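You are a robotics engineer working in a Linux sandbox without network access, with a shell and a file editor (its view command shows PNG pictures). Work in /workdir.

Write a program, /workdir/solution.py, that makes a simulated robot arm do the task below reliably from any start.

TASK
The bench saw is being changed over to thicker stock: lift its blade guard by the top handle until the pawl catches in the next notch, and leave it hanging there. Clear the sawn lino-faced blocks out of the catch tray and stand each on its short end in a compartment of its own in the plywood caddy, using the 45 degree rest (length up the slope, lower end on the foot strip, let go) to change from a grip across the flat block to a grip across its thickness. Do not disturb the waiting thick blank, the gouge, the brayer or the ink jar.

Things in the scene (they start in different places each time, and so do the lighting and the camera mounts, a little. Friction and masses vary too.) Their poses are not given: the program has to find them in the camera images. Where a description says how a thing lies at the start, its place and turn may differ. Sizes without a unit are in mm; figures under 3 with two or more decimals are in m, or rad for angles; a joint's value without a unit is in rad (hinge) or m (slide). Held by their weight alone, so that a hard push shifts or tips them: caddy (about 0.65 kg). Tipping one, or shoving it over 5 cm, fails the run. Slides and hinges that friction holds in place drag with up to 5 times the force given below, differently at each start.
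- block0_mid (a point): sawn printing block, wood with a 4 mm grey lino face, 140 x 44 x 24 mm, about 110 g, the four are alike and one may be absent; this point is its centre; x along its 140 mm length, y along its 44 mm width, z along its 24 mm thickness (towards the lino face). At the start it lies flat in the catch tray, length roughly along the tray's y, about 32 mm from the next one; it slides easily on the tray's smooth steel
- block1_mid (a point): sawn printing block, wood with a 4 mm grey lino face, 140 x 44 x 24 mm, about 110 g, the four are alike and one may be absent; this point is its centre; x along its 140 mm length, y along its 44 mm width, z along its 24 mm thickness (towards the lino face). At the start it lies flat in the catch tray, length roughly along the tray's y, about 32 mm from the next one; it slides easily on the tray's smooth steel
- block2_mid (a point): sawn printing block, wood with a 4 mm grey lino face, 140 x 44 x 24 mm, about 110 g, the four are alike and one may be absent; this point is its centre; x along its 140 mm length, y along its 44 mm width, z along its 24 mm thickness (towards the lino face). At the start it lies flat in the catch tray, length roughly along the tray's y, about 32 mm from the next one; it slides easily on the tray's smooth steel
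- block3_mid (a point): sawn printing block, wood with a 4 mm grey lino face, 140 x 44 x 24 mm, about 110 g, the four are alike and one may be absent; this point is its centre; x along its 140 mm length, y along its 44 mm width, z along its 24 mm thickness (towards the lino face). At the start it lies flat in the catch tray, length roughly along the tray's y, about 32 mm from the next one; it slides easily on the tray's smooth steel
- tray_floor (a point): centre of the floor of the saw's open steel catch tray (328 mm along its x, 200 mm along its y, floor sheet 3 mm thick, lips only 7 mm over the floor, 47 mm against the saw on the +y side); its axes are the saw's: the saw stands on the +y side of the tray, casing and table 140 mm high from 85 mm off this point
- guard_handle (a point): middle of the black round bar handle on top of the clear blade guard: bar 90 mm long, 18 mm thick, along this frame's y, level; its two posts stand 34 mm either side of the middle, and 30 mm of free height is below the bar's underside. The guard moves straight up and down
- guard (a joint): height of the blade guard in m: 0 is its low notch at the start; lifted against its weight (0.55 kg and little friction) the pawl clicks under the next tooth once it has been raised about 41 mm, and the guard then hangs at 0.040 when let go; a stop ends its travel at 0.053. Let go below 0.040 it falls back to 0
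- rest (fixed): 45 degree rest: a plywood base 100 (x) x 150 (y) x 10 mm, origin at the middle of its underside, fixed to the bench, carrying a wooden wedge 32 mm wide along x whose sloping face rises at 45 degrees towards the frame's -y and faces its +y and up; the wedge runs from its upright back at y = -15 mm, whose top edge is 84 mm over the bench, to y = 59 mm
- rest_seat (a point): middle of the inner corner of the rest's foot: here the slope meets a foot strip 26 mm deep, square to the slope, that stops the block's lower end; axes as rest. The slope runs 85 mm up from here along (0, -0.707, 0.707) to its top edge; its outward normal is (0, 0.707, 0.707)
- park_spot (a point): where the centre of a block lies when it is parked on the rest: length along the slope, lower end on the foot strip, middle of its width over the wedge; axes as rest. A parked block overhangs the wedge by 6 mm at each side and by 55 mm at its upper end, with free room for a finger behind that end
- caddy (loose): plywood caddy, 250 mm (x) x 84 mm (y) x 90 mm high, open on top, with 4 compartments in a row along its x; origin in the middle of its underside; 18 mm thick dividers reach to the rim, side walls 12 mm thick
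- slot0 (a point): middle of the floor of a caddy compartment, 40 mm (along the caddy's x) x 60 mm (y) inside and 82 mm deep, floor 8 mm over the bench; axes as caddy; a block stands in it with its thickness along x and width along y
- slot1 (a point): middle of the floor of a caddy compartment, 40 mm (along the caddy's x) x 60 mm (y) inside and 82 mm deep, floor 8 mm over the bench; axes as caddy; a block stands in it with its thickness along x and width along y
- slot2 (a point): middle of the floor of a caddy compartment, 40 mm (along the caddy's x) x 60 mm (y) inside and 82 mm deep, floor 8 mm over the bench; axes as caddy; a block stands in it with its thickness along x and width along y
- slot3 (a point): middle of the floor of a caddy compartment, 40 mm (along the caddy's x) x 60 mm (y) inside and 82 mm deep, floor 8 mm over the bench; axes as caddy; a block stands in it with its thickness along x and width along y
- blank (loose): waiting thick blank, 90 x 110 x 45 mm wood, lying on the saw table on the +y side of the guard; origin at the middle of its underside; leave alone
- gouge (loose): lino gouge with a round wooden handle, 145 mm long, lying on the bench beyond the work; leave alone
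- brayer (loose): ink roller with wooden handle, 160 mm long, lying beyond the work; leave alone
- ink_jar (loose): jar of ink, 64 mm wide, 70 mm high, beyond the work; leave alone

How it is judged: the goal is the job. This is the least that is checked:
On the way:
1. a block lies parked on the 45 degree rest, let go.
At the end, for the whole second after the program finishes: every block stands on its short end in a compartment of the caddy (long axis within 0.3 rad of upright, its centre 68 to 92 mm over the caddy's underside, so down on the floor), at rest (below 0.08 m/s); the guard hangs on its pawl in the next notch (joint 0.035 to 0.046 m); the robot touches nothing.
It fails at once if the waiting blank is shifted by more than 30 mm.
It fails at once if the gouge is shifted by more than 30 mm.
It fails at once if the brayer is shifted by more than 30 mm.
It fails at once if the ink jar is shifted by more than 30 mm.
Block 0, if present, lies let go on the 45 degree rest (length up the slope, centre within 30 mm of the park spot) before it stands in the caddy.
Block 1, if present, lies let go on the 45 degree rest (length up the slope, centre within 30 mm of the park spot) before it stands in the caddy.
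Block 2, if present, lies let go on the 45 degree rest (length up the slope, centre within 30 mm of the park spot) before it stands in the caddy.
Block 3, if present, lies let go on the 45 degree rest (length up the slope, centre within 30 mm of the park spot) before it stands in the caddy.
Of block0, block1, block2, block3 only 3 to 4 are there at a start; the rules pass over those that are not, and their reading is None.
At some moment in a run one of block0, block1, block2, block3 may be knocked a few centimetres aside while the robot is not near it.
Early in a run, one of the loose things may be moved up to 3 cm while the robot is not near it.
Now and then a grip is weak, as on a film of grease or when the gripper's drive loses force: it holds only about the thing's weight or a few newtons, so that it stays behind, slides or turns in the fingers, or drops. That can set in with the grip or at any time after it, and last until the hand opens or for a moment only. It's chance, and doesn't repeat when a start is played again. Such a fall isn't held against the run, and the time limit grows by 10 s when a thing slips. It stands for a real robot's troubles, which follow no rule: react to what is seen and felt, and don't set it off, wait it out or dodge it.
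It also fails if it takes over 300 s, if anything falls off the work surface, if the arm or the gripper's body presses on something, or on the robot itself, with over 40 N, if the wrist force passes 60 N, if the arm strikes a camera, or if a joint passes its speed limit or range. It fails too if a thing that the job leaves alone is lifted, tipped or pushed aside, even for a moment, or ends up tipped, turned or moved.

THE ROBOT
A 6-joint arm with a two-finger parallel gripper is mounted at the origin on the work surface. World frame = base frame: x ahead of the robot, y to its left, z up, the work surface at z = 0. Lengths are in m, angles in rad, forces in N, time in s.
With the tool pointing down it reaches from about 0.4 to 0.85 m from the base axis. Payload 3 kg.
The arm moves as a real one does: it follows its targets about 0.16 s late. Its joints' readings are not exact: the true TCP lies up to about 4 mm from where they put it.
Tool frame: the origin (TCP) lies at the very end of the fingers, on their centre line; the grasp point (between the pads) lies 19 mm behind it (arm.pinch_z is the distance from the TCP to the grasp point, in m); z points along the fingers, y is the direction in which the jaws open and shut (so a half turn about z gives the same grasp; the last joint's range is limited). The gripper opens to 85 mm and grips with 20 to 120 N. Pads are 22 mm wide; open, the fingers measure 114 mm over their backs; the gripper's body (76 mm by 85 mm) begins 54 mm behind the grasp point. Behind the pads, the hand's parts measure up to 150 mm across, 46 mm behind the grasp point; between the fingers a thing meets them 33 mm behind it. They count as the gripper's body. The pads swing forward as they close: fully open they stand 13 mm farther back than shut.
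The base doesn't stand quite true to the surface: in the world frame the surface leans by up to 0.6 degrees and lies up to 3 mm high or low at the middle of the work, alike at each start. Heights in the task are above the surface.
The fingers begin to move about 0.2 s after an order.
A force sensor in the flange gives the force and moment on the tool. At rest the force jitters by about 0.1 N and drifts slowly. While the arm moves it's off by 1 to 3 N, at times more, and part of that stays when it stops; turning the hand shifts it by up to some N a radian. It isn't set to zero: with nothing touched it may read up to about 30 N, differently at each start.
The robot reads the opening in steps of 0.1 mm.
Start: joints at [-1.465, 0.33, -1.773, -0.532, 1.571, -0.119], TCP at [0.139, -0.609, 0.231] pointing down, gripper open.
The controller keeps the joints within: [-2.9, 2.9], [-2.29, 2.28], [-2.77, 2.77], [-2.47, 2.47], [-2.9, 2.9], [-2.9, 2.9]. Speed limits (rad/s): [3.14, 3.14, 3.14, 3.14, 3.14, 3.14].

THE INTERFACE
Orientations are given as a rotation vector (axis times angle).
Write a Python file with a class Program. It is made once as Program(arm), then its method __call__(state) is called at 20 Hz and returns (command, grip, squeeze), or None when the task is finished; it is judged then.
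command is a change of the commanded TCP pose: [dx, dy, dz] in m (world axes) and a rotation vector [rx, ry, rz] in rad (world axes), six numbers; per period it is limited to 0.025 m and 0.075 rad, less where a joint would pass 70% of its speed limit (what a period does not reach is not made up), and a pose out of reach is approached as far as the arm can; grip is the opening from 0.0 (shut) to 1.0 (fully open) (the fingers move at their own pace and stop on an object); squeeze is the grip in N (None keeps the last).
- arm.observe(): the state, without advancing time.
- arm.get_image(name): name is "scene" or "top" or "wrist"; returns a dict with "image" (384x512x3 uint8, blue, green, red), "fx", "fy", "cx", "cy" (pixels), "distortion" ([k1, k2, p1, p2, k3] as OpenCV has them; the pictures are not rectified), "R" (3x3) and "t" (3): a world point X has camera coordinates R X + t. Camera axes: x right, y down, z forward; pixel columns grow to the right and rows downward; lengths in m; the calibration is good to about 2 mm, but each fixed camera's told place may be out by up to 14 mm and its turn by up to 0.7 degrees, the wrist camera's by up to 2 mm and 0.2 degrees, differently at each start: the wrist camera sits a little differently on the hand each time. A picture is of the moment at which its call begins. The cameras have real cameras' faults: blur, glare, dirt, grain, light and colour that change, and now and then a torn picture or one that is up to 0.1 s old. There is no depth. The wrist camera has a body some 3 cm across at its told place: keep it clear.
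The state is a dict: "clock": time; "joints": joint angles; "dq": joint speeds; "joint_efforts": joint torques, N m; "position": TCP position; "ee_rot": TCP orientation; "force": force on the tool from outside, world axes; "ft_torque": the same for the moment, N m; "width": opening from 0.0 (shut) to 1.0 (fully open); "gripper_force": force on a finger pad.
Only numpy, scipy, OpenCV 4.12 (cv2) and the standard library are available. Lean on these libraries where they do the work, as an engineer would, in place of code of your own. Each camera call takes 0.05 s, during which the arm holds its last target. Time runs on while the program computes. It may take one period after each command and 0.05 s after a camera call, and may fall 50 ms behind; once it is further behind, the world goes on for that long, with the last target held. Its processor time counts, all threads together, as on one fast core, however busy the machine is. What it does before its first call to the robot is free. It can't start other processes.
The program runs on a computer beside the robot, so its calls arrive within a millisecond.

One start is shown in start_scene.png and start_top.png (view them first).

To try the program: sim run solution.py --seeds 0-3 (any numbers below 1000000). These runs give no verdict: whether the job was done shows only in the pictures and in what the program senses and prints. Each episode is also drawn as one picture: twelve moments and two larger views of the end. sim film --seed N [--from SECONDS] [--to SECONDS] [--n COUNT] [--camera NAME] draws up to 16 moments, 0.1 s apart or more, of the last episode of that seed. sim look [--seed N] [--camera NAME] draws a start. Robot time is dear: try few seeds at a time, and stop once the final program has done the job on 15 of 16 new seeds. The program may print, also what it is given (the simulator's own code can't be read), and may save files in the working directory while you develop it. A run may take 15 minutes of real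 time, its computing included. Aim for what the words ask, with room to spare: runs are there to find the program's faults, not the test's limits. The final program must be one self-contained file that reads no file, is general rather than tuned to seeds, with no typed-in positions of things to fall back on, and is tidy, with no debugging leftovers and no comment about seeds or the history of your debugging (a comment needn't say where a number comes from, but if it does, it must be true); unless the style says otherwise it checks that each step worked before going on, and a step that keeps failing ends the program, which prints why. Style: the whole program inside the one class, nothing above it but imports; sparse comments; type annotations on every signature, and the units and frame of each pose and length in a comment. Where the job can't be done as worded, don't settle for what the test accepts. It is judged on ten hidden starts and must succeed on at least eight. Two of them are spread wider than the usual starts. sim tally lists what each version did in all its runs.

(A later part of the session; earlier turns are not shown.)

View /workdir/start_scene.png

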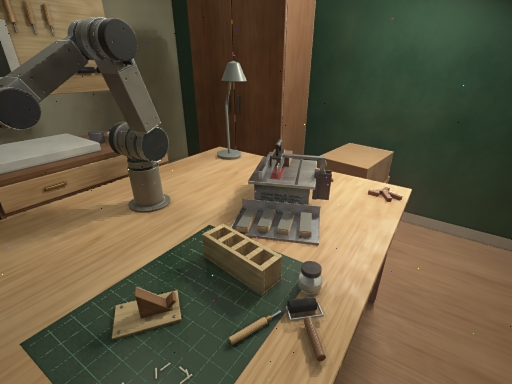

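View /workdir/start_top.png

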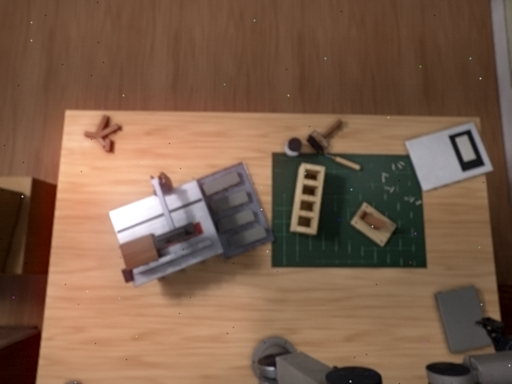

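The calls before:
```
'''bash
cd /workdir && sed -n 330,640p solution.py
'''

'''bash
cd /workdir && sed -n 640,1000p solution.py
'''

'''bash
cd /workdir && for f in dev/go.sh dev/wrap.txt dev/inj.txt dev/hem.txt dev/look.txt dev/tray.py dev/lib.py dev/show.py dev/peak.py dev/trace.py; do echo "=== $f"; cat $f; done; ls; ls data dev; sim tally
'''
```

```text
        yield from self.slide(self.lifted(self.target, 0.1), 0.12, np.inf)
        yield from self.check_tray()

    def push(self, block: np.ndarray, tool: np.ndarray, shift: np.ndarray) -> Generator:
        """Pushes a block over the bench with the backs of the shut fingers."""
        self.opening = 0.0
        yield from self.travel(self.lifted(tool, 0.1))
        yield from self.descend(tool, [(0.045, 0.1), (0, self.CREEP)], "the side of the block")
        yield from self.settle()
        yield from self.slide(self.pose(shift * (1 + 0.014 / np.linalg.norm(shift))) @ tool, 0.035, 5.5)
        moved = self.pose(self.target[:3, 3] - tool[:3, 3]) @ block
        yield from self.slide(self.lifted(self.target, 0.1), 0.1, 15)
        self.loose = [b for b in self.loose if b is not block]
        yield from self.inspect(moved)

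    def recover(self) -> Generator:
        """Empties the hand, onto the rest if a block is still in it."""
        if self.held is not None:
            try:
                yield from self.slide(self.lifted(self.target, 0.05), 0.08, 30)
                yield from self.park()
            except self.Setback as why:
                self.report(str(why))
        yield from self.withdraw()

    def withdraw(self) -> Generator:
        """Lets go of what is held, as low down as it will go, and backs away."""
        held, self.held = self.held, None
        yield from self.settle()
        if held is not None:
            lowest = self.apply(self.target @ held, self.corners)[:, 2].min()
            yield from self.slide(self.lifted(self.target, -lowest - 0.005), self.CREEP)
        yield from self.release(max(self.opening, min(self.width() + 0.012, self.STROKE)))
        yield from self.settle()
        yield from self.slide(self.target @ self.pose((0, 0, -0.045)), 0.08, 15)
        rise = self.HEADROOM + 0.04 - self.target[2, 3]
        yield from self.slide(self.lifted(self.target, max(rise, 0.01)), 0.1, 15)

    # ---------------------------------------------------------------- looking for things

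    def look(self, tool: np.ndarray, opening: float = STROKE) -> Generator:
        if self.held is None and tool is not self.target:
            self.opening = opening
        yield from self.travel(tool)
        yield from self.settle()
        return self.snap()

    def look_from(self, frame: np.ndarray, eye: ArrayLike, yaws: Sequence[float], tilt: float = 0.0) -> Generator:
        """A view down from `eye` (m, in `frame`), the hand at the first yaw that is free and leaning back by `tilt`."""
        for rise, yaw in itertools.product((0, 0.05, 0.1, 0.15), yaws):
            camera = self.pose(self.apply(frame, eye) + (0, 0, rise), (0, 0, self.yaw(frame) + yaw))
            tool = camera @ self.pose(turn=(0, tilt, 0)) @ self.down @ self.pose(-self.eye)
            if self.room(tool, self.STROKE, self.obstacles()) > 0.018:
                return (yield from self.look(tool))
        raise self.Setback("there is no place to look from")

    def find(self, model: dict, views: list, centre: ArrayLike, half: ArrayLike, yaws: np.ndarray,
             others: Sequence = ()) -> np.ndarray:
        """Pose of a thing standing on the bench within `half` (m, x and y) of `centre`."""
        shapes = [(model["outline"], self.pose(turn=(0, 0, yaw))) for yaw in yaws]
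        starts = self.search(shapes, views, centre, half, 0.004, 5)
        pose, score = self.best_fit(model, starts, views, self.UPRIGHT, 5, others)
        if score < self.SEEN:
            raise self.Setback(f"the {model['name']} is not seen (score {score:.2f})")
        return pose

    def see_guard(self, view: dict) -> tuple[np.ndarray, bool]:
        """Pose of the handle, and whether it hangs in the upper notch."""
        starts = [self.saw @ self.pose(np.add(self.HANDLE, (0, 0, z))) for z in (0, self.NOTCH)]
        handle, score = self.best_fit(self.guard_model, starts, [view], (0.01, 0.01, 0.001, 0.002, 0.002, 0.01), 9)
        if score < self.FAINT:
            raise self.Setback(f"the guard is not seen (score {score:.2f})")
        return handle, handle[2, 3] > starts[0][2, 3] + self.NOTCH / 2

    def see_caddy(self, views: list) -> None:
        others = self.bodies(self.stowed.values())
        if self.held is not None:
            others.append((self.target @ self.held, self.HALF))
        old, yaws = self.caddy, self.yaw(self.caddy) + np.arange(-0.3, 0.31, 0.04)
        self.caddy = self.find(self.caddy_model, views, old[:3, 3], (0.045, 0.045), yaws, others)
        self.stowed = {i: self.caddy @ np.linalg.inv(old) @ b for i, b in self.stowed.items()}

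    def see_standing(self, views: list, slot: int) -> tuple[np.ndarray, float]:
        """Best pose and score of a block standing in a compartment."""
        others = self.placed(self.caddy_model, self.caddy) + self.bodies(b for i, b in self.stowed.items() if i != slot)
        starts = [self.standings(slot)[0] @ self.pose((0, y, z)) for y in (0, -0.009, 0.009) for z in (0, -0.009, 0.009)]
        return self.best_fit(self.block, starts, views, (0.002, 0.005, 0.005, 0.1, 0.06, 0.06), 5, others)

    def rim_through(self, block: np.ndarray, views: list) -> float:
        """Edge score of the parts of the caddy's rim that the block would hide."""
        worth = [0.5]
        for view in views:
            rim = self.apply(self.caddy, self.visible(view, self.caddy_model, self.caddy, ()))
            rim = rim[(rim[:, 3, 2] > 0.05) & self.hidden(view["eye"], rim[:, 3], [(block, self.HALF - 0.002)])]
            if len(rim):
                worth.extend(self.match(view, rim, 2)[1])
        return float(np.mean(worth))

    def see_block(self, block: np.ndarray, view: dict) -> np.ndarray:
        """The loose block's pose, measured again from close by."""
        self.loose = [b for b in self.loose if b is not block]
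        others = self.bodies(self.loose) + self.placed(self.rest_model, self.rest) + self.placed(self.caddy_model, self.caddy)
        if self.is_parked(block):
            spread, shifts = (0.004, 0.01, 0.007, 0.02, 0.04, 0.1), (0, -0.007, 0.007, -0.013, 0.013)
            starts = [block @ self.pose((0, y, z), (0, 0, yaw)) for y in shifts for z in shifts[:3] for yaw in (0, -0.07, 0.07)]
        else:
            ray = (view["eye"] - block[:3, 3]) / (view["eye"] - block[:3, 3])[2]
            spread, rises = self.resting(block), (0,) if self.in_tray(block) else (0, -0.004, 0.004, -0.008)
            starts = [self.pose(rise * ray) @ block @ self.pose((x, 0, 0)) for rise in rises for x in (0, -0.007, 0.007)]
        seen, score = self.best_fit(self.block, starts, [view], spread, 6, others)
        if score < self.FAINT:
            raise self.Setback(f"the block is not where it was (score {score:.2f})")
        seen = self.lifted(seen, max(-0.001 - self.apply(seen, self.corners)[:, 2].min(), 0))
        self.loose.append(seen)
        return seen

    def see_held(self, view: dict) -> None:
        """Measures how the block has slid or turned between the pads."""
        view["free"][3:300, 225:345] = 1
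        across_width = abs(self.held[1, 1]) > 0.7
        spread = (0.006, 0.002, 0.003, 0.003, 0.04, 0.003) if across_width else (0.004, 0.004, 0.002, 0.003, 0.003, 0.03)
        by_end = abs(self.held[2, 0]) > 0.7
        slides = [(0, 0, z) for z in (0, 0.009, 0.018)] if by_end else [(0.015 * i, 0, z) for i in range(-3, 3) for z in (0, 0.008)]
        pads = self.pose((0, 0, -0.012))  # tool frame
        turns = (0.05, 0.1, 0.16, 0.24, 0.34, 0.45, 0.6) if by_end else (0.17, 0.37, 0.6)
        fits = []
        for slide, turn in itertools.product(slides, (0, *turns, *np.negative(turns))):
            start = self.tool() @ pads @ self.pose(turn=(0, turn, 0)) @ np.linalg.inv(pads) @ self.pose(slide) @ self.held
            block, score = self.fit(self.block, start, [view], spread, 6)
            fits.append((score - min(0.25 * abs(turn), 0.05) - 0.03 * np.count_nonzero(slide), block))
        score, block = max(fits, key=itemgetter(0))
        if score > self.FAINT:
            self.held = np.linalg.inv(self.tool()) @ block

    def check_tray(self) -> Generator:
        views = []
        for eye, tilt in (((-0.08, -0.13, 0.32), 0.2), ((0.08, -0.21, 0.28), 0.5)):  # from the front, to see the wooden ends
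            views.append((yield from self.look_from(self.saw, eye, (-np.pi / 2,), tilt)))
        blocks = self.see_tray(views)
        self.loose = blocks + [b for b in self.loose if not self.in_tray(b) and not self.overlaps(b, self.bodies(blocks))]

    def see_tray(self, views: list) -> list:
        starts = [self.saw @ self.pose((x, y, 0)) for x in (0, -0.005, 0.005) for y in (0, -0.004, 0.004)]
        spread = (0.003, 0.003, 0.0003, 0.0002, 0.0002, 0.002)
        self.saw = self.best_fit(self.saw_model, starts, views, spread, 3)[0]
        local = [{**view, "P": view["P"] @ self.saw} for view in views]
        starts = []
        for shapes in self.tray_shapes:
            found = [self.saw @ s for s in self.search(shapes, local, (0, 0, 0), (0.15, 0.09), 0.002, 150)]
            starts += [s for s in found if self.in_tray(s)][:16]
        fits = [self.fit(self.block, s, views, self.resting(s), 4) for s in starts]
        blocks = []
        for block, score in sorted(fits, key=itemgetter(1), reverse=True):
            if score > self.SEEN - 0.04 and self.woodiness(block, views) > 0.12 and not self.overlaps(block, self.bodies(blocks)):
                blocks.append(block)
        return blocks

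    def check_rest(self) -> Generator:
        views = []
        for x in (-0.05, 0.07):
            views.append((yield from self.look_from(self.rest, (x, -0.03, 0.36), (0, np.pi / 2))))
        shifts = (0, -0.008, 0.008)
        starts = [spot @ self.pose((0, y, z)) for spot in self.parkings()[:2] for y in shifts for z in shifts]
        block, score = self.best_fit(self.block, starts, views, (0.005, 0.01, 0.01, 0.03, 0.05, 0.1), 6,
                                     self.placed(self.rest_model, self.rest))
        self.loose = [b for b in self.loose if not self.is_parked(b)]
        if score > self.SURE - 0.03 and self.is_parked(block):
            self.loose.append(block)

    def check_caddy(self) -> Generator:
        views = []
        for x, y in ((0.04, -0.09), (-0.04, -0.05)):
            views.append((yield from self.look_from(self.caddy, (x, y, 0.38), (-np.pi / 2, np.pi / 2))))
        self.see_caddy(views)
        for slot in range(4):
            block, score = self.see_standing(views, slot)
            doubt = 0.05 if self.stowed.pop(slot, None) is None else -0.05
            if score > self.FAINT and score - self.rim_through(block, views) > doubt:
                self.stowed[slot] = block

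    def find_stray(self) -> Generator:
        """Looks for a block that has come to lie where the first survey showed none."""
        views = yield from self.survey()
        starts = [s for shapes, count in ((self.fallen, 40), (self.on_end, 20))
                  for s in self.search(shapes, views, *self.WORK, 0.004, count, self.first_views)]
        known, fresh = self.obstacles(), []
        for start in starts:
            if np.hypot(*start[:2, 3]) < 0.82:
                block, score = self.fit(self.block, start, views, self.FREE, 4, known)
                if not self.overlaps(block, known):
                    fresh.append((score - 0.5 * self.fit(self.block, block, self.first_views, [1e-4] * 6, 2, known)[1], block))
        for _, block in sorted(fresh, key=itemgetter(0), reverse=True)[:2]:
            if (yield from self.inspect(block)):
                return

    def inspect(self, guess: np.ndarray) -> Generator:
        """Looks for a block near the pose `guess` from close by; True if there is one."""
        frame = self.pose((*guess[:2, 3], 0), (0, 0, np.arctan2(guess[1, 3], guess[0, 3])))
        views, known = [], self.obstacles()
        for eye in ((0.09, -0.08, 0.38), (-0.01, 0.05, 0.38)):
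            views.append((yield from self.look_from(frame, eye, (0,))))
        starts = [guess @ self.pose((x, 0, 0), (roll, 0, 0)) for x in (0, -0.012, 0.012) for roll in np.arange(0, np.pi, np.pi / 8)]
        starts += self.search(self.fallen, views, frame[:3, 3], (0.05, 0.05), 0.004, 8)
        fits = [self.fit(self.block, s, views, self.FREE, 6, known) for s in starts]
        block, score = max((f for f in fits if not self.overlaps(f[0], known)), key=itemgetter(1), default=(guess, 0))
        if score < self.SURE:
            return False
        # Tilt and height are seen poorly, so a pose square on the bench is preferred if it fits about as well.
        axis = np.argmax(np.abs(block[2, :3]))
        square = self.pose(turn=np.cross(block[:3, axis] * np.sign(block[2, axis]), (0, 0, 1))) @ block
        square[:3, 3] = (*block[:2, 3], self.HALF[axis] + 0.003 * self.in_tray(block))
        square, square_score = self.fit(self.block, square, views, self.resting(square), 5, known)
        lowest = self.apply(block, self.corners)[:, 2].min()
        self.loose.append(square if square_score > score - 0.06 else self.lifted(block, -lowest * (lowest < 0.007)))
        self.report(f"found a stray block at {self.loose[-1][:3, 3].round(3)}")
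        return True

    def lying(self, yaws: np.ndarray, pitch: float, floor: float) -> list:
        """Search shapes of a block on its face or side, one end raised by `pitch`, `floor` m high."""
        shapes = []
        for roll in (0, np.pi / 2):
            tilt = self.pose(turn=(0, -pitch, 0)) @ self.pose(turn=(roll, 0, 0))
            tilt[2, 3] = floor - self.apply(tilt, self.corners)[:, 2].min()
            edges = self.box_edges(self.corners)
            up = np.argmax(tilt[2, :3] * (0.7, 1, 1))
            outline = edges[(edges[:, :, up] > 0).all(1)]
            shapes += [(outline, self.pose(turn=(0, 0, yaw)) @ tilt) for yaw in yaws]
        return shapes

    def is_parked(self, block: np.ndarray) -> bool:
        spot = self.parkings()[0]
        return np.linalg.norm(block[:3, 3] - spot[:3, 3]) < 0.022 and abs(block[:3, 0] @ spot[:3, 0]) > 0.97

    def in_tray(self, block: np.ndarray) -> bool:
        corners = self.apply(np.linalg.inv(self.saw) @ block, self.corners)  # m, saw frame
        return bool((np.abs(corners) < (0.171, 0.105, 0.055)).all() and np.abs(block[2, :3]).max() > 0.993 and corners[:, 2].min() < 0.012)

    def overlaps(self, block: np.ndarray, solids: list) -> bool:
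        core = self.apply(block, np.linspace((-0.06, 0, 0), (0.06, 0, 0), 7))
        return bool(solids) and self.distance(core, solids).min() < 0.002

    def bodies(self, blocks: Iterable) -> list:
        return [(block, self.HALF) for block in blocks]

    @staticmethod
    def resting(block: np.ndarray) -> np.ndarray:
        """Expected errors (m, rad; block frame) of a block that can slide and turn on a level surface."""
        up = np.arange(3) == np.argmax(np.abs(block[2, :3]))
        return np.r_[np.where(up, 0.0012, 0.01), np.where(up, 0.1, 0.005)]

    # ---------------------------------------------------------------- planning

    def parkings(self) -> list:
        """Poses of a block on the rest, the first on its face and the second on its side."""
        slope = self.rest @ self.seat
        return [slope @ self.pose((0.07, 0, 0.022 if quarter % 2 else 0.012), (0, 0, end))
                @ self.pose(turn=(quarter * np.pi / 2, 0, 0)) for end in (0, np.pi) for quarter in range(4)]

    def standings(self, slot: int) -> list:
        """Poses of a block standing in a compartment."""
        middle = self.caddy @ self.pose((self.SLOTS[slot], 0, 0.078))
        return [middle @ self.pose(turn=(0, 0, a)) @ self.pose(turn=(0, b, 0))
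                for a in (0, np.pi) for b in (-np.pi / 2, np.pi / 2)]

    def plan_place(self, held: np.ndarray, spots: list, without: np.ndarray | None = None) -> tuple:
        """(cost, tool pose, block pose) of the best way to put down a block at `held` (tool frame)."""
        size = 2 * np.abs(held[1, :3]) @ self.HALF
        solids, now, options = self.obstacles(without), self.state["joints"], []
        for spot in spots:
            tool = spot @ np.linalg.inv(held)
            if tool[2, 2] < -0.35 and self.solve(self.lifted(tool, 0.11)) is not None:
                room = self.room(tool, size + 0.01, solids)
                if room > -0.012:
                    cost = 0.1 * np.abs(self.solve(tool) - now).sum() + tool[2, 2] + 60 * max(0.002 - room, 0)
                    options.append((cost, tool, spot))
        if not options:
            raise self.Setback("the block cannot be put down the way it is held")
        return min(options, key=itemgetter(0))

    def plan_grasp(self, block: np.ndarray, spots: list, by_end: bool = False) -> tuple | None:
        """(cost, tool pose, opening, size gripped, depth), lengths in m, of the best grasp, or None."""
        solids, best = self.obstacles(block), None
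        for effort, grip, size, depth, end in self.grips:
            tool = block @ grip
            if best and effort - 2 > best[0]:
                break
            if tool[2, 2] > -0.55 or by_end and not (end and size < 0.03):
                continue
            if self.room(tool @ self.pose((0, 0, -0.09)), size + 0.018, solids) < 0.008:
                continue
            room, opening = max((min(self.room(tool, size + 2 * play, solids), play,
                                     self.room(tool @ self.pose((0, 0, -0.04)), size + 2 * play, solids)), size + 2 * play)
                                for play in ((0.013,) if end else (0.009, 0.0055)))
            if room < (0.005 if self.misses(block) > 1 else 0.003):
                continue
            try:
                cost = effort + 150 * max(0.0055 - room, 0) + self.plan_place(np.linalg.inv(grip), spots, block)[0]
            except self.Setback:
                continue
            cost += tool[2, 2] + 0.1 * np.abs(self.solve(tool) - self.state["joints"]).sum()
            if not best or cost < best[0]:
                best = (cost, tool, opening, size, depth)
        return best

    def misses(self, block: np.ndarray) -> int:
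        return sum(np.linalg.norm(block[:3, 3] - point) < 0.015 for point in self.missed)

    def comfort(self, tool: np.ndarray) -> float:
        joints = self.solve(tool)
        return -np.inf if joints is None else -np.abs(joints - self.state["joints"]).sum()
```

```text

    def obstacles(self, without: np.ndarray | None = None) -> list:
        if not self.first_views:
            return []
        blocks = self.bodies(b for b in [*self.loose, *self.stowed.values()] if b is not without)
        return (blocks + self.placed(self.rest_model, self.rest) + self.placed(self.caddy_model, self.caddy)
                + [(self.saw @ p, h) for p, h in self.saw_solids])

    def room(self, tool: np.ndarray, opening: float, solids: list, held: np.ndarray | None = None,
             floor: float = 0.0) -> float:
        """Least gap (m) from the arm, the hand and a block at `held` (tool frame) to `solids` and the height `floor`."""
        joints = self.solve(tool)
        if joints is None:
            return -1.0
        gap, tip = opening / 2, -0.013 * (opening / self.STROKE) ** 3
        # Spheres (x, y, z, radius) in m, tool frame
        side = [(x, gap + y, tip - z, 0.004) for x in (-0.007, 0.007) for y in (0.004, 0.0105) for z in (0.004, 0.02, 0.034)]
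        side += [(0, 0.026 + 0.78 * gap, -0.06, 0.017), (0, 0.048, -0.09, 0.022)]
        hand = np.r_[side, np.array(side) * (1, -1, 1, 1),
                     [(0, 0, -0.115, 0.048), (0, 0, -0.17, 0.05), (*self.eye, 0.027)]]
        if held is not None:
            hand = np.r_[hand, np.pad(self.apply(held, self.block["points"][:, 3]), ((0, 0), (0, 1)))]
        arm = self.chain(joints)[1]
        centres, radii = np.r_[self.apply(tool, hand[:, :3]), arm], np.r_[hand[:, 3], np.full(len(arm), 0.062)]
        gaps = centres[:, 2] - floor
        if solids:
            gaps = np.minimum(gaps, self.distance(centres, solids))
        return float((gaps - radii).min())

    # ---------------------------------------------------------------- moving

    def tool(self) -> np.ndarray:
        return self.pose(self.state["position"], self.state["ee_rot"])

    def width(self) -> float:
        return self.state["width"] * self.STROKE

    def tick(self, target: np.ndarray) -> Generator:
        turn, shift = self.difference(target, self.target)
        self.target = target
        yield np.r_[shift, turn], self.opening / self.STROKE, self.squeeze
        if self.held is not None and self.width() < self.held_width - 0.008:
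            self.held = None
            raise self.Setback("the block slipped out of the fingers")

    def pause(self, ticks: int) -> Generator:
        for _ in range(ticks):
            yield from self.tick(self.target)

    def settle(self, within: float = np.inf) -> Generator:
        """Waits for the arm to stand still, `within` m of its target, and zeroes the force there."""
        still = 0
        for _ in range(26):
            yield from self.pause(1)
            still = still + 1 if np.abs(self.state["dq"]).max() < 0.015 else 0
            if still >= 3 and np.linalg.norm(self.state["position"] - self.target[:3, 3]) < within:
                break
        self.tare = self.state["force"].copy()

    def travel(self, goal: np.ndarray, speed: float = 0.45) -> Generator:
        """Moves the tool to `goal` on the lowest joint-space arch that clears everything."""
        first, last = self.solve(self.target, 0), self.solve(goal)
        if first is None or last is None:
            raise self.Setback(f"{goal[:3, 3].round(2)} is out of reach")
        if np.abs(first - last).max() < 1e-4:
            return
        solids, opening = self.obstacles(), max(self.opening, self.width())
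        ends = [(t[:3, 3], self.room(t, opening, solids, self.held, self.HEADROOM) - 0.003) for t in (self.target, goal)]
        s, arches = np.linspace(0, 1, 25)[:, None], []
        for height in min(goal[2, 3], self.target[2, 3]) + np.arange(0, 0.45, 0.04):
            b, c = (self.solve(self.lifted(t, max(height - t[2, 3], 0)), 0) for t in (self.target, goal))
            if b is None or c is None:
                break
            path = (1 - s) ** 3 * first + 3 * s * (1 - s) ** 2 * b + 3 * s * s * (1 - s) * c + s ** 3 * last
            tools = [self.chain(q)[0] for q in path]
            # The gap asked for is 22 mm, or less near an end of the path that has less.
            spare = min(self.room(t, opening, solids, self.held, self.HEADROOM)
                        - min(0.022, *(room + 0.4 * max(np.linalg.norm(t[:3, 3] - p) - 0.05, 0) for p, room in ends))
                        for t in tools[2:-2])
            arches.append((spare, path, tools))
            if spare >= 0:
                break
        spare, path, tools = max(arches, key=itemgetter(0))
        if spare < -0.018:
            raise self.Setback("there is no clear way for the arm")
        turns, shifts = np.linalg.norm([self.difference(a, b) for a, b in zip(tools[1:], tools)], axis=2).T
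        spans = np.max([shifts / speed, turns / 1.3, np.abs(np.diff(path, axis=0)).max(1) / 1.8], axis=0)
        times = np.r_[0, np.cumsum(spans + 1e-6)]  # s at top speed
        ticks = int(max(1.5 * times[-1], np.sqrt(3.5 * shifts.sum()), 0.2) / self.PERIOD) + 1
        for u in np.arange(1, ticks + 1) / ticks:
            at = times[-1] * u * u * (3 - 2 * u)
            yield from self.tick(self.chain([np.interp(at, times, q) for q in path.T])[0])

    def slide(self, goal: np.ndarray, speed: float, limit: float = 7.0) -> Generator:
        """Moves the tool straight to `goal` at `speed` m/s; False if a force over `limit` stops it."""
        start = self.target
        turn, shift = self.difference(goal, start)
        ticks = int(max(np.linalg.norm(shift) / speed, np.linalg.norm(turn) / 0.6) / self.PERIOD) + 1
        for u in np.arange(1, ticks + 1) / ticks:
            target = self.pose(turn=u * turn) @ start
            target[:3, 3] = start[:3, 3] + u * shift
            if self.solve(target, 0) is None:
                return False
            yield from self.tick(target)
            if np.linalg.norm(self.state["force"] - self.tare) > limit:
                # The arm lags its target, so the target is pulled well back for a moment.
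                here, back = self.tool(), -shift / (np.linalg.norm(shift) + 1e-9)
                for distance in (0.004, 0.002, 0.001):
                    yield from self.tick(self.pose(distance * back) @ here)
                return False
        return True

    def descend(self, tool: np.ndarray, stages: list, what: str) -> Generator:
        """Goes towards `tool` through `stages` of (height over it in m, speed in m/s), touching nothing."""
        yield from self.settle(0.0015)
        for height, speed in stages:
            if not (yield from self.slide(self.lifted(tool, height), speed)):
                raise self.Setback(f"unexpected contact at {what}")

    def touch_down(self, tool: np.ndarray) -> Generator:
        """Lowers the held block until it is felt to land; returns the height (m) over `tool` there."""
        yield from self.slide(self.lifted(tool, -0.011), 0.015, 3.5)
        return self.state["position"][2] - tool[2, 3]

    def hoist(self, height: float, speed: float) -> Generator:
        """Moves up or down at `speed` m/s until the TCP is measured at `height` (m, world).

        Under load, joint friction keeps the arm up to 1 cm short of its target.
        """
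        for _ in range(int((abs(height - self.state["position"][2]) + 0.025) / abs(speed) / self.PERIOD)):
            push = self.state["force"] - self.tare
            if (height - self.state["position"][2]) * speed <= 0 or push[2] * np.sign(speed) < -22 or np.linalg.norm(push) > 54:
                return
            yield from self.tick(self.lifted(self.target, speed * self.PERIOD))

    def clamp(self, size: float) -> Generator:
        """Shuts the jaws gently on a thing `size` m thick."""
        self.squeeze = self.LIGHT
        yield from self.pause(3)
        while self.opening > size - 0.006:
            self.opening -= 0.003
            yield from self.pause(1)
        self.opening = 0.0
        yield from self.pause(7)
        if abs(self.width() - size) > 0.005:
            raise self.Setback(f"the jaws shut to {1000 * self.width():.0f} mm, not {1000 * size:.0f} mm")

    def release(self, opening: float) -> Generator:
        self.held, self.opening = None, opening
        for _ in range(25):
            yield from self.pause(1)
            if self.width() > opening - 0.002:
                break
        yield from self.pause(2)

    def chain(self, q: ArrayLike) -> tuple[np.ndarray, np.ndarray]:
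        """Tool pose, and points along the arm's wrist and forearm, for the joint angles `q`."""
        height, upper, fore, link, offset, hand = self.LINKS
        pitches = np.cumsum([q[1], -q[2], q[3]])
        a, b, u = np.c_[np.sin(pitches), np.zeros(3), np.cos(pitches)]
        elbow = (0, 0, height) + upper * a
        knuckle = elbow + fore * b
        wrist = knuckle + link * u + (0, offset, 0)
        n = np.array([u[2], 0, -u[0]])
        z = np.sin(q[4]) * n - (0, np.cos(q[4]), 0)
        v = -np.cos(q[4]) * n - (0, np.sin(q[4]), 0)
        tool = np.eye(4)
        tool[:3] = np.array([np.cos(q[5]) * u + np.sin(q[5]) * v, np.cos(q[5]) * v - np.sin(q[5]) * u, z, wrist + hand * z]).T
        base = self.pose(turn=(0, 0, q[0]))
        arm = [wrist - k * link * u for k in (0, 0.33, 0.67, 1)] + [knuckle - k * fore * b for k in (0, 0.3, 0.6)]
        return base @ tool, self.apply(base, arm)

    def solve(self, tool: np.ndarray, spare: float = 0.1) -> np.ndarray | None:
        """Elbow-up joint angles for a tool pose, `spare` rad clear of limits and singularities, or None."""
        height, upper, fore, link, offset, hand = self.LINKS
        wrist = tool[:3, 3] - hand * tool[:3, 2]
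        q1 = np.arctan2(wrist[1], wrist[0]) - np.arcsin(min(offset / np.hypot(*wrist[:2]), 1))
        back = self.pose(turn=(0, 0, -q1))[:3, :3]
        wrist, (x, y, z) = back @ wrist, (back @ tool[:3, :3]).T
        pitch = np.arctan2(-z[2], z[0])
        u = np.array([np.sin(pitch), 0, np.cos(pitch)])
        out, _, up = wrist - link * u - (0, 0, height)
        bend = (out * out + up * up - upper ** 2 - fore ** 2) / (2 * upper * fore)
        if abs(bend) > np.cos(0.2 + 2 * spare) or abs(z[1]) > np.cos(0.2 + spare):
            return None
        q3 = -np.arccos(bend)
        q2 = np.arctan2(out, up) + np.arctan2(fore * np.sin(q3), upper + fore * np.cos(q3))
        q = np.array([q1, q2, q3, pitch - q2 + q3, np.arccos(-z[1]), np.arctan2(-y @ u, x @ u)])
        return q if (np.abs(q) < self.JOINT_RANGE - 0.02 - spare).all() else None

    # ---------------------------------------------------------------- pictures

    def snap(self) -> dict:
        """A view: the median of three wrist pictures, with its camera and the pixels the hand leaves free."""
        shots = [self.arm.get_image("wrist") for _ in range(3)]
        a, b, c = (shot["image"] for shot in shots)
        image, shot = np.maximum(np.minimum(a, b), np.minimum(np.maximum(a, b), c)), shots[1]
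        light = cv2.GaussianBlur(image.astype(np.float32), (0, 0), 0.8) + 15
        lens = np.array([[shot["fx"], 0, shot["cx"]], [0, shot["fy"], shot["cy"]], [0, 0, 1]])
        turn = np.array(shot["R"])
        shift = shot["t"] - self.eye_error * turn @ self.tool()[:3, 1]
        free = np.zeros(light.shape[:2], np.uint8)
        free[3:-3, 3:-3] = 1
        a, b = 282 - 68 * self.state["width"], 290 + 62 * self.state["width"]  # pixel columns of the fingertips
        hand = [(40, 384), (a - 105, 270), (a - 22, 222), (a + 12, 218), (a + 12, 275), (b - 8, 275), (b - 8, 218),
                (b + 22, 222), (b + 125, 265), (560, 330), (560, 384)]
        cv2.fillPoly(free, [np.array(hand, np.int32)], 0)
        return {"light": light, "colour": cv2.transform(np.log(light), self.MIX), "P": lens @ np.c_[turn, shift], "eye": -turn.T @ shift, "free": free}

    @staticmethod
    def project(view: dict, points: np.ndarray) -> tuple[np.ndarray, np.ndarray]:
        """Pixels and depths (m) of points."""
        rays = points @ view["P"][:, :3].T + view["P"][:, 3]
        depth = np.maximum(rays[..., 2:], 0.02)
        return rays[..., :2] / depth, depth

    @staticmethod
    def sample(image: np.ndarray, pixels: np.ndarray) -> np.ndarray:
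        values = cv2.remap(image, pixels.reshape(len(pixels), -1, 2).astype(np.float32), None, cv2.INTER_LINEAR)
        return values.reshape(pixels.shape[:-1] + image.shape[2:])

    def visible(self, view: dict, model: dict, pose: np.ndarray, others: Sequence) -> np.ndarray:
        """The pieces of the model's edges (m, its own frame) that the view shows."""
        points = self.apply(pose, model["points"])
        pixels = self.project(view, points)[0]
        shown = (self.sample(view["free"], pixels).min(1) > 0) & (np.linalg.norm(pixels[:, -1] - pixels[:, 0], axis=1) > 1.5)
        return model["points"][shown & ~self.hidden(view["eye"], points[:, 3], [*self.placed(model, pose), *others])]

    @staticmethod
    def hidden(eye: np.ndarray, points: np.ndarray, solids: list) -> np.ndarray:
        """Which points lie behind a solid as seen from the point `eye`."""
        if not solids:
            return np.zeros(len(points), bool)
        boxes, halves = (np.array(part) for part in zip(*solids))
        start, rays = (eye - boxes[:, None, :3, 3]) @ boxes[:, :3, :3], (points - eye) @ boxes[:, :3, :3] + 1e-12
        a, b = ((side * (halves[:, None] - 0.0004) - start) / rays for side in (-1, 1))
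        return (np.minimum(a, b).max(2) < np.maximum(a, b).min(2).clip(max=1)).any(0)

    def match(self, view: dict, points: np.ndarray, reach: float) -> tuple[np.ndarray, np.ndarray, np.ndarray]:
        """Per edge piece: pixels across it to the picture's edge, that edge's worth, and pixels per m (world)."""
        pixels, depth = self.project(view, points)
        along = pixels[:, -1] - pixels[:, 0]
        normal = along[:, ::-1] * (1, -1) / np.linalg.norm(along, axis=1, keepdims=True)
        steps = np.arange(-reach - 1, reach + 1.1, 0.5)
        cut = self.sample(view["light"], pixels[:, :, None] + steps[:, None] * normal[:, None, None]).mean(1)
        cut = (cut / cut.mean(1, keepdims=True)) @ self.MIX.T
        edge, steps = np.linalg.norm(cut[:, 2:] - cut[:, :-2], axis=2), steps[2:-2]
        a, b, c = edge[:, :-2], edge[:, 1:-1], edge[:, 2:]
        offset = np.clip(steps + 0.25 * (c - a) / np.maximum(2 * b - a - c, 1e-6), -reach, reach)
        worth = ((b >= a) & (b > c)) * b / (b + 0.04) * np.exp(-np.square(steps / (0.8 * reach)))
        best, lens = (np.arange(len(edge)), worth.argmax(1)), view["P"][:, :3]
        return offset[best], worth[best], (normal @ lens[:2] - (normal * pixels[:, 3]).sum(1)[:, None] * lens[2]) / depth[:, 3]

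    def fit(self, model: dict, start: np.ndarray, views: list, spread: ArrayLike, reach: float,
            others: Sequence = ()) -> tuple[np.ndarray, float]:
        """Pose near `start` that lays the model's edges on the pictures' (within `reach` pixels), and its score."""
        pose, moved, prior = start, np.zeros(6), np.diag(1 / np.square(spread))
        for pixels in (reach, reach, min(reach, 4), min(reach, 3), 2, 2):
            rows = []
            for view in views:
                points = self.visible(view, model, pose, others)
                if len(points):
                    offset, worth, slope = self.match(view, self.apply(pose, points), pixels)
                    slope = slope @ pose[:3, :3]
                    rows.append(np.c_[slope, np.cross(points[:, 3], slope), offset, worth])
            if not rows:
                return pose, 0.0
            rows = np.concatenate(rows)
            slopes, offset, worth, step = rows[:, :6], rows[:, 6], rows[:, 7], np.zeros(6)
            for _ in range(3):
                weighted = slopes.T * worth / (1 + np.square((offset - slopes @ step) / (0.35 * pixels)))
                step = np.linalg.solve(weighted @ slopes + prior, weighted @ offset - prior @ moved)
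            pose, moved = pose @ self.pose(step[:3], step[3:]), moved + step
        return pose, float(worth.sum() / (len(worth) + 3))

    def best_fit(self, model: dict, starts: list, views: list, spread: ArrayLike, reach: float,
                 others: Sequence = ()) -> tuple[np.ndarray, float]:
        return max((self.fit(model, start, views, spread, reach, others) for start in starts), key=itemgetter(1))

    def woodiness(self, block: np.ndarray, views: list) -> float:
        """How much warmer in colour than the tray's steel the block's warmest face looks."""
        floor = self.apply(self.saw, np.mgrid[-0.15:0.15:0.01, -0.08:0.08:0.02, 0:1].reshape(3, -1).T)
        grid, warmth = np.array(list(itertools.product((-0.6, -0.2, 0.2, 0.6), repeat=3))), [0.0]
        for view, axis, sign in itertools.product(views, range(3), (-1, 1)):
            if sign * self.apply(np.linalg.inv(block), view["eye"])[axis] > self.HALF[axis] + 0.04:
                face = self.apply(block, np.where(np.arange(3) == axis, sign, grid) * self.HALF)
                wood, steel = (self.sample(view["colour"], self.project(view, p)[0])[:, 1] for p in (face, floor))
                warmth.append(np.median(wood) - np.median(steel))
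        return float(max(warmth))

    def edge_maps(self, views: list, plane: np.ndarray, size: tuple[int, int]) -> np.ndarray:
        """Strength of edges in 12 directions on a level grid; `plane` maps its cells to points."""
        maps, seen = np.zeros((12, size[1], size[0]), np.float32), np.zeros(size[::-1], np.float32)
        angles, ones = np.arange(12, dtype=np.float32) * np.pi / 6, np.ones((1, 3), np.float32)
        for view in views:
            flat, free = (cv2.warpPerspective(view[key], view["P"] @ plane, size, flags=cv2.INTER_LINEAR | cv2.WARP_INVERSE_MAP)
                          for key in ("colour", "free"))
            gx, gy = (cv2.Sobel(flat, -1, *axis, scale=1 / 8) for axis in ((1, 0), (0, 1)))
            c, s = cv2.transform(gy * gy - gx * gx, ones), cv2.transform(-2 * gx * gy, ones)
            power, free = np.hypot(c, s) + 1e-9, cv2.erode(free, np.ones((3, 3)))
            agree = np.maximum(np.cos(angles)[:, None, None] * (c / power) + np.sin(angles)[:, None, None] * (s / power), 0)
            maps += agree * agree * (free * np.sqrt(power) / (np.sqrt(power) + 0.04))
            seen += free
        return maps / np.maximum(seen, 1)

    def search(self, shapes: list, views: list, centre: ArrayLike, half: ArrayLike, cell: float, count: int,
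               ignore: Sequence = ()) -> list:
        """Best poses of `shapes` (edges, pose), slid over a level grid of `cell` m round `centre`.

        Edges that the views `ignore` also show do not count.
        """
        nx, ny = (2 * np.array(half) / cell).astype(int) + 1
        pad = int(max(np.linalg.norm(edges, axis=2).max() for edges, _ in shapes) / cell) + 2
        x0, y0 = np.array(centre[:2]) - half
        layers, best, which = {}, np.full((ny, nx), -1.0), np.zeros((ny, nx), int)
        for index, (edges, pose) in enumerate(shapes):
            total, points = np.zeros((ny, nx), np.float32), 0
            for a, b in self.apply(pose, edges) / cell:
                direction = round(np.arctan2(b[1] - a[1], b[0] - a[0]) * 12 / np.pi) % 12
                n = max(2, round(np.linalg.norm(b - a) / 3))
                cells = (a + (np.arange(n)[:, None] + 0.5) / n * (b - a)) / (1, 1, 2) + (pad, pad, 0)
                for i, j, k in cells.round().astype(int).tolist():
                    if k not in layers:
                        plane = np.array([[cell, 0, x0 - pad * cell], [0, cell, y0 - pad * cell], [0, 0, centre[2] + 2 * k * cell], [0, 0, 1]])
                        size = (int(nx) + 2 * pad, int(ny) + 2 * pad)
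                        layers[k] = self.edge_maps(views, plane, size)
                        if ignore:
                            layers[k] = np.maximum(layers[k] - self.edge_maps(ignore, plane, size), 0)
                    total += layers[k][direction, j:j + ny, i:i + nx]
                points += n
            total /= points + 6
            which[total > best] = index
            np.maximum(best, total, out=best)
        j, i = np.nonzero(best == maximum_filter(best, 7))
        return [self.pose((x0 + cell * i[n], y0 + cell * j[n], centre[2])) @ shapes[which[j[n], i[n]]][1]
                for n in np.argsort(-best[j, i])[:count]]

    # ---------------------------------------------------------------- shapes

    def make_models(self) -> None:
        """Edges and solids of the things, each in its own frame. Lengths here are in mm."""
        ring, solid = self.ring, self.solid
        self.down = self.pose(turn=(np.pi, 0, 0))
        self.corners = np.array(list(itertools.product(*zip(-self.HALF, self.HALF))))  # m
        edges = 1000 * self.box_edges(self.corners)
        ends = edges[edges[:, 0, 0] == edges[:, 1, 0]]  # these short edges count double
        self.block = self.model("block", np.r_[edges, ends], edges, [(np.eye(4), self.HALF)], 15)

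        rim = ring(-125, 125, -42, 42, 90)
        for x in self.SLOTS:
            rim += ring(1000 * x - 20, 1000 * x + 20, -30, 30, 90)
        self.caddy_model = self.model("caddy", rim + ring(-125, 125, -42, 42, 0), rim, [solid(-125, 125, -42, 42, 0, 90)], 16)

        # The seat frame has its origin in the rest's inner corner, x up the slope and z out of it.
        self.seat = self.pose((0, 0.0451, 0.0239), (0, 0, -np.pi / 2)) @ self.pose(turn=(0, -np.pi / 4, 0))
        wedge = list(self.apply(self.seat, np.array(ring(0, 85, -16, 16, 0) + ring(-8, 0, -16, 16, 26)) / 1000) * 1000)
        solids = [solid(-50, 50, -75, 75, 0, 10), solid(-16, 16, -15, 22, 10, 47), solid(-16, 16, -15, -2, 10, 71)]
        solids += [(self.seat @ p, h) for p, h in (solid(0, 75, -16, 16, -10, 0), solid(-8, 0, -16, 16, 0, 26))]
        base = ring(-50, 50, -75, 75, 10)
        self.rest_model = self.model("rest", base + wedge + ring(-50, 50, -75, 75, 0), base + wedge[:4], solids, 22)
```

```text
=== dev/go.sh
cd /workdir; cat solution.py dev/wrap.txt $2 > dev/rec.py; sim run dev/rec.py --seeds $1
=== dev/wrap.txt


import pickle, traceback
Base = Program
class Program(Base):
    def __init__(s, arm):
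        s.rec = dict(log=[], shots=[], fits=[], calls=[]); s.real = arm
        Base.__init__(s, s)
    def get_image(s, n):
        s.shot = s.real.get_image(n); return s.shot
    def snap(s):
        v = Base.snap(s); v['id'] = len(s.rec['shots'])
        s.rec['shots'].append((s.shot, dict(s.state), dict(saw=s.saw, rest=s.rest, caddy=s.caddy, held=s.held, loose=list(s.loose), stowed=dict(s.stowed), target=s.target, eye_error=s.eye_error)))
        return v
    def fit(s, model, start, views, *a):
        T, sc = Base.fit(s, model, start, views, *a)
        import sys
        f = sys._getframe(1)
        while f.f_code.co_name.startswith(("<","best_fit")): f = f.f_back
        s.rec['fits'].append((f.f_code.co_name, model['name'], [v['id'] for v in views], start, T, sc, len(s.rec['shots'])))
        return T, sc
    def __call__(s, st):
        s.rec['log'].append(dict(st, target=s.target, opening=s.opening, tare=s.tare))
        try: r = Base.__call__(s, st)
        except Exception:
            print(traceback.format_exc()); r = None
        if r is None:
            key = '%08x' % int(abs(s.rec['log'][0]['force'][0]) * 1e6); print('rec', key)
            pickle.dump(s.rec, open(f'/workdir/data/r_{key}.pkl', 'wb'))
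        return r
=== dev/inj.txt

Rec = Program
class Program(Rec):
    """Drops blocks on purpose, to exercise the recovery."""
    def __init__(s, arm):
        Rec.__init__(s, arm); s.npick = 0; s.t0 = None; s.plan = None
    def pick(s, *a, **k):
        yield from Rec.pick(s, *a, **k)
        s.npick += 1
        if s.plan is None:
            s.rng = np.random.default_rng(int(abs(s.rec['log'][0]['force'][0]) * 1e6)); s.plan = dict(side=NS, end=NE)
        kind = 'end' if k.get('by_end') else 'side'
        s.t0 = None
        if s.plan[kind] > 0:
            s.plan[kind] -= 1; s.t0 = s.state['clock'] + s.rng.uniform(0, 3.0 if kind == 'side' else 3.6); s.kind = kind
    def tick(s, t):
        if s.t0 is not None and s.state['clock'] > s.t0 and s.held is not None:
            s.t0 = None; s.report(f'INJECT drop {s.kind} at {s.state["position"].round(3)}')
            keep = s.opening; s.opening = s.held_width + 0.012
            for i in range(6): yield from Rec.tick(s, t)
            s.opening = keep
            for i in range(12): yield from Rec.tick(s, t)
        yield from Rec.tick(s, t)
NS, NE = 1, 1
=== dev/hem.txt

Rec = Program
class Program(Rec):
    """Pushes two tray blocks together first, to exercise the dragging."""
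    def clear_tray(s):
        yield from s.check_tray()
        for k in range(2):
            B = sorted(s.loose, key=lambda b: (np.linalg.inv(s.saw) @ b)[0, 3]); X = [(np.linalg.inv(s.saw) @ b)[0, 3] for b in B]
            print(np.round(X, 3))
            if k == 0: i = int(np.argmin(np.diff(X)))
            b = B[i]; way = s.pose((*b[:2, 3], 0), (0, 0, s.yaw(s.saw) - np.pi / 2))
            tool = way @ s.pose((0, -0.016, b[2, 3] + .012), (-0.1, 0, 0)) @ s.down
            yield from s.drag(b, tool, 0.022 * way[:3, 1])
        print([round((np.linalg.inv(s.saw) @ b)[0, 3], 3) for b in s.loose])
        yield from Rec.clear_tray(s)
=== dev/look.txt

Rec = Program
class Program(Rec):
    def raise_guard(s):
        yield from s.pause(1)
    def clear_tray(s):
        yield from s.check_tray(); print(len(s.loose))
=== dev/tray.py
from lib import *
P=mk(); ims=[]
keys=sys.argv[1:] 
for k in keys:
    rec=load(k); print(k)
    for ids in dict.fromkeys(tuple(x[2]) for x in rec['fits'] if x[0] in('see_tray',) and x[1]=='block'):
        restore(P,rec,ids[0]); views=[view(P,*rec['shots'][i][:2]) for i in ids]
        fit=P.fit; L=[]
        def ff(*a): r=fit(*a); L.append(r); return r
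        P.fit=ff; bl=P.see_tray(views); P.fit=fit
        out=[]; seen=[]
        for b,s in sorted(L[9:],key=lambda a:-a[1]):
            ok=any(b is x for x in bl)
            if ok or (not P.overlaps(b,P.bodies(seen)) and s>.33):
                q=f(np.linalg.inv(P.saw)@b); out.append(f"{'*' if ok else ' '}({q[0]:.0f},{q[1]:.0f},{q[2]:.0f}) {s:.2f} w{P.woodiness(b,views):.2f}"); seen.append(b)
        print('  ',ids,' '.join(out[:6]))
        if len(ims)<2*(keys.index(k)+1): ims+=[draw(P,v,[(P.block,b) for b in bl])[100:520,130:900] for v in views]
cv2.imwrite('m.png',grid(ims,2))
=== dev/lib.py
import sys,pickle,time,os; sys.path.insert(0,'/workdir')
os.environ['OMP_NUM_THREADS']='1'; os.environ['OPENBLAS_NUM_THREADS']='1'
import numpy as np,cv2
from solution import Program,Rotation
np.set_printoptions(precision=3,suppress=True,linewidth=170)
class Arm:
    def get_image(s,n): return s.shot
def mk():
    P=Program(Arm()); P.eye=np.array([.072,-.021,-.142]); return P
def view(P,shot,st):
    P.arm.shot=shot; P.state=st; v=P.snap(); v['image']=shot['image']; return v
def f(T): return np.r_[T[:3,3]*1000,Rotation.from_matrix(T[:3,:3]).as_euler('xyz')].round(2)
def draw(P,v,items,k=2):
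    im=cv2.resize(v['image'],None,fx=k,fy=k,interpolation=cv2.INTER_CUBIC)
    for m,T in items:
        pts=P.visible(v,m,T,())
        if len(pts):
            for s in (P.project(v,P.apply(T,pts))[0]+.5)*k-.5: cv2.line(im,tuple((s[2]*16).astype(int)),tuple((s[-3]*16).astype(int)),(255,0,255),1,cv2.LINE_AA,4)
    return im
def load(k): return pickle.load(open(f'/workdir/data/r_{k}.pkl','rb'))
def restore(P,rec,i):
    for k,v in rec['shots'][i][2].items(): setattr(P,k,v.copy() if v is not None else v)
    P.state=rec['shots'][i][1]; P.first_views=[view(P,*rec['shots'][j][:2]) for j in (1,2,3,4)]; P.state=rec['shots'][i][1]
def grid(ims,n):
    ims=ims+[ims[0]*0]*(-len(ims)%n); return np.vstack([np.hstack(ims[i:i+n]) for i in range(0,len(ims),n)])
=== dev/show.py
from lib import *
# usage: show.py key [shot ids]
P=mk(); rec=load(sys.argv[1]); models={m['name']:m for m in (P.block,P.saw_model,P.rest_model,P.caddy_model,P.guard_model,P.fingers)}
ids=eval(sys.argv[2]) if len(sys.argv)>2 else []
ims=[]
for i,(shot,st,ctx) in enumerate(rec['shots']):
    F=[x for x in rec['fits'] if i in x[2] and x[6]-i<=4]; items=[]; txt=''
    for name in dict.fromkeys((x[0],x[1],x[6]) for x in F):
        G=sorted([x for x in F if (x[0],x[1],x[6])==name],key=lambda x:-x[5])
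        if name[2]-i>4: continue
        if name[0]=='see_tray' and name[1]=='block':
            nxt=rec['shots'][min(name[2],len(rec['shots'])-1)][2]['loose']; items+=[(P.block,b) for b in nxt]
            txt+=' tray '+str([round(x[5],2) for x in G[:7]])+f' n={len(nxt)}'
            continue
        x=G[0]; items.append((models[x[1]],x[4]))
        ref=G[0][3] if len(G)==1 else [y for y in F if (y[0],y[1],y[6])==name][0][3]
        txt+=f' {x[0]}:{x[1]} {x[5]:.2f} d={np.round(f(np.linalg.inv(ref)@x[4]),2)}'
    if not ids or i in ids: print(i,round(st['clock'],1),txt)
    if i in ids:
        P.eye_error=ctx.get('eye_error',0); im=draw(P,view(P,shot,st),items)[:620,130:900]; cv2.putText(im,f'{i} t={st["clock"]:.1f}',(5,20),0,.7,(0,255,255),2); ims.append(im)
if ims: cv2.imwrite('/workdir/m.png',grid(ims,3 if len(ims)>4 else 2))
=== dev/peak.py
from lib import *
for k in sys.argv[1:]:
    L=load(k)['log']; F=np.array([np.linalg.norm(l['force']-l['tare']) for l in L]); t=np.array([l['clock'] for l in L])
    from scipy.signal import find_peaks
    print(k,[(round(t[i],1),round(F[i])) for i in find_peaks(F,22,distance=30)[0]])
=== dev/trace.py
from lib import *
rec=load(sys.argv[1]); a,b=map(float,sys.argv[2:4]); k=int(sys.argv[4]) if len(sys.argv)>4 else 1
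for l in rec['log'][::k]:
    if a<=l['clock']<=b: print('%.2f'%l['clock'],(l['position']*1000).round(1),((l['target'][:3,3]-l['position'])*1000).round(1),(l['force']-l['tare']).round(1),'w %.1f/%.1f g %.1f'%(l['width']*85,l['opening']*1000,l['gripper_force']))
data
dev
m.png
m2.png
pics
solution.py
start_scene.png
start_top.png
data:
cl_00110be1.pkl
p0.pkl
r_0003dbe3.pkl
r_00051a68.pkl
r_00110be1.pkl
r_001a3d9c.pkl
r_002386a4.pkl
r_002c7a19.pkl
r_003bf2e8.pkl
r_003ec33a.pkl
r_00406e89.pkl
r_00439b18.pkl
r_006277d2.pkl
r_00983ac2.pkl
sv_00051a68.pkl
sv_00110be1.pkl
sv_003bf2e8.pkl
sv_00439b18.pkl
trays.pkl

dev:
base.txt
go.sh
hem.txt
inj.txt
kin.py
kin2.py
lib.py
look.txt
peak.py
probe0.py
probe1.py
probe2.py
rec.py
show.py
slots.py
t1.py
t10.py
t11.py
t12.py
t13.py
t14.py
t15.py
t2.py
t3.py
t4.py
t5.py
t6.py
t7.py
t8.py
t9.py
trace.py
tray.py
vis.py
wrap.txt
version 1, dev/probe0.py: 1 runs, on seeds 0; peak wrist force 3 N, highest fall 0 mm, largest shift of a thing to be left alone 0 mm
version 2, dev/probe1.py: 4 runs, on seeds 0-3; peak wrist force 1 N, highest fall 0 mm, largest shift of a thing to be left alone 0 mm
version 3, dev/probe2.py: 1 runs, on seeds 1; peak wrist force 24 N, highest fall 0 mm, largest shift of a thing to be left alone 0 mm
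version 4, dev/rec.py: 1 runs, on seeds 0; peak wrist force 32 N, highest fall 0 mm, largest shift of a thing to be left alone 0 mm
version 5, dev/rec.py: 5 runs, on seeds 0-4; peak wrist force 48 N, highest fall 1 mm, largest shift of a thing to be left alone 0 mm
version 6, dev/rec.py: 4 runs, on seeds 1-4; peak wrist force 54 N, highest fall 125 mm, largest shift of a thing to be left alone 0 mm
version 7, dev/rec.py: 2 runs, on seeds 5-6; peak wrist force 48 N, highest fall 1 mm, largest shift of a thing to be left alone 0 mm
version 8, dev/rec.py: 4 runs, on seeds 7-10; peak wrist force 57 N, highest fall 94 mm, largest shift of a thing to be left alone 0 mm
version 9, dev/rec.py: 6 runs, on seeds 6-11; peak wrist force 2 N, highest fall 0 mm, largest shift of a thing to be left alone 0 mm
The program as it stands hasn't run.
```

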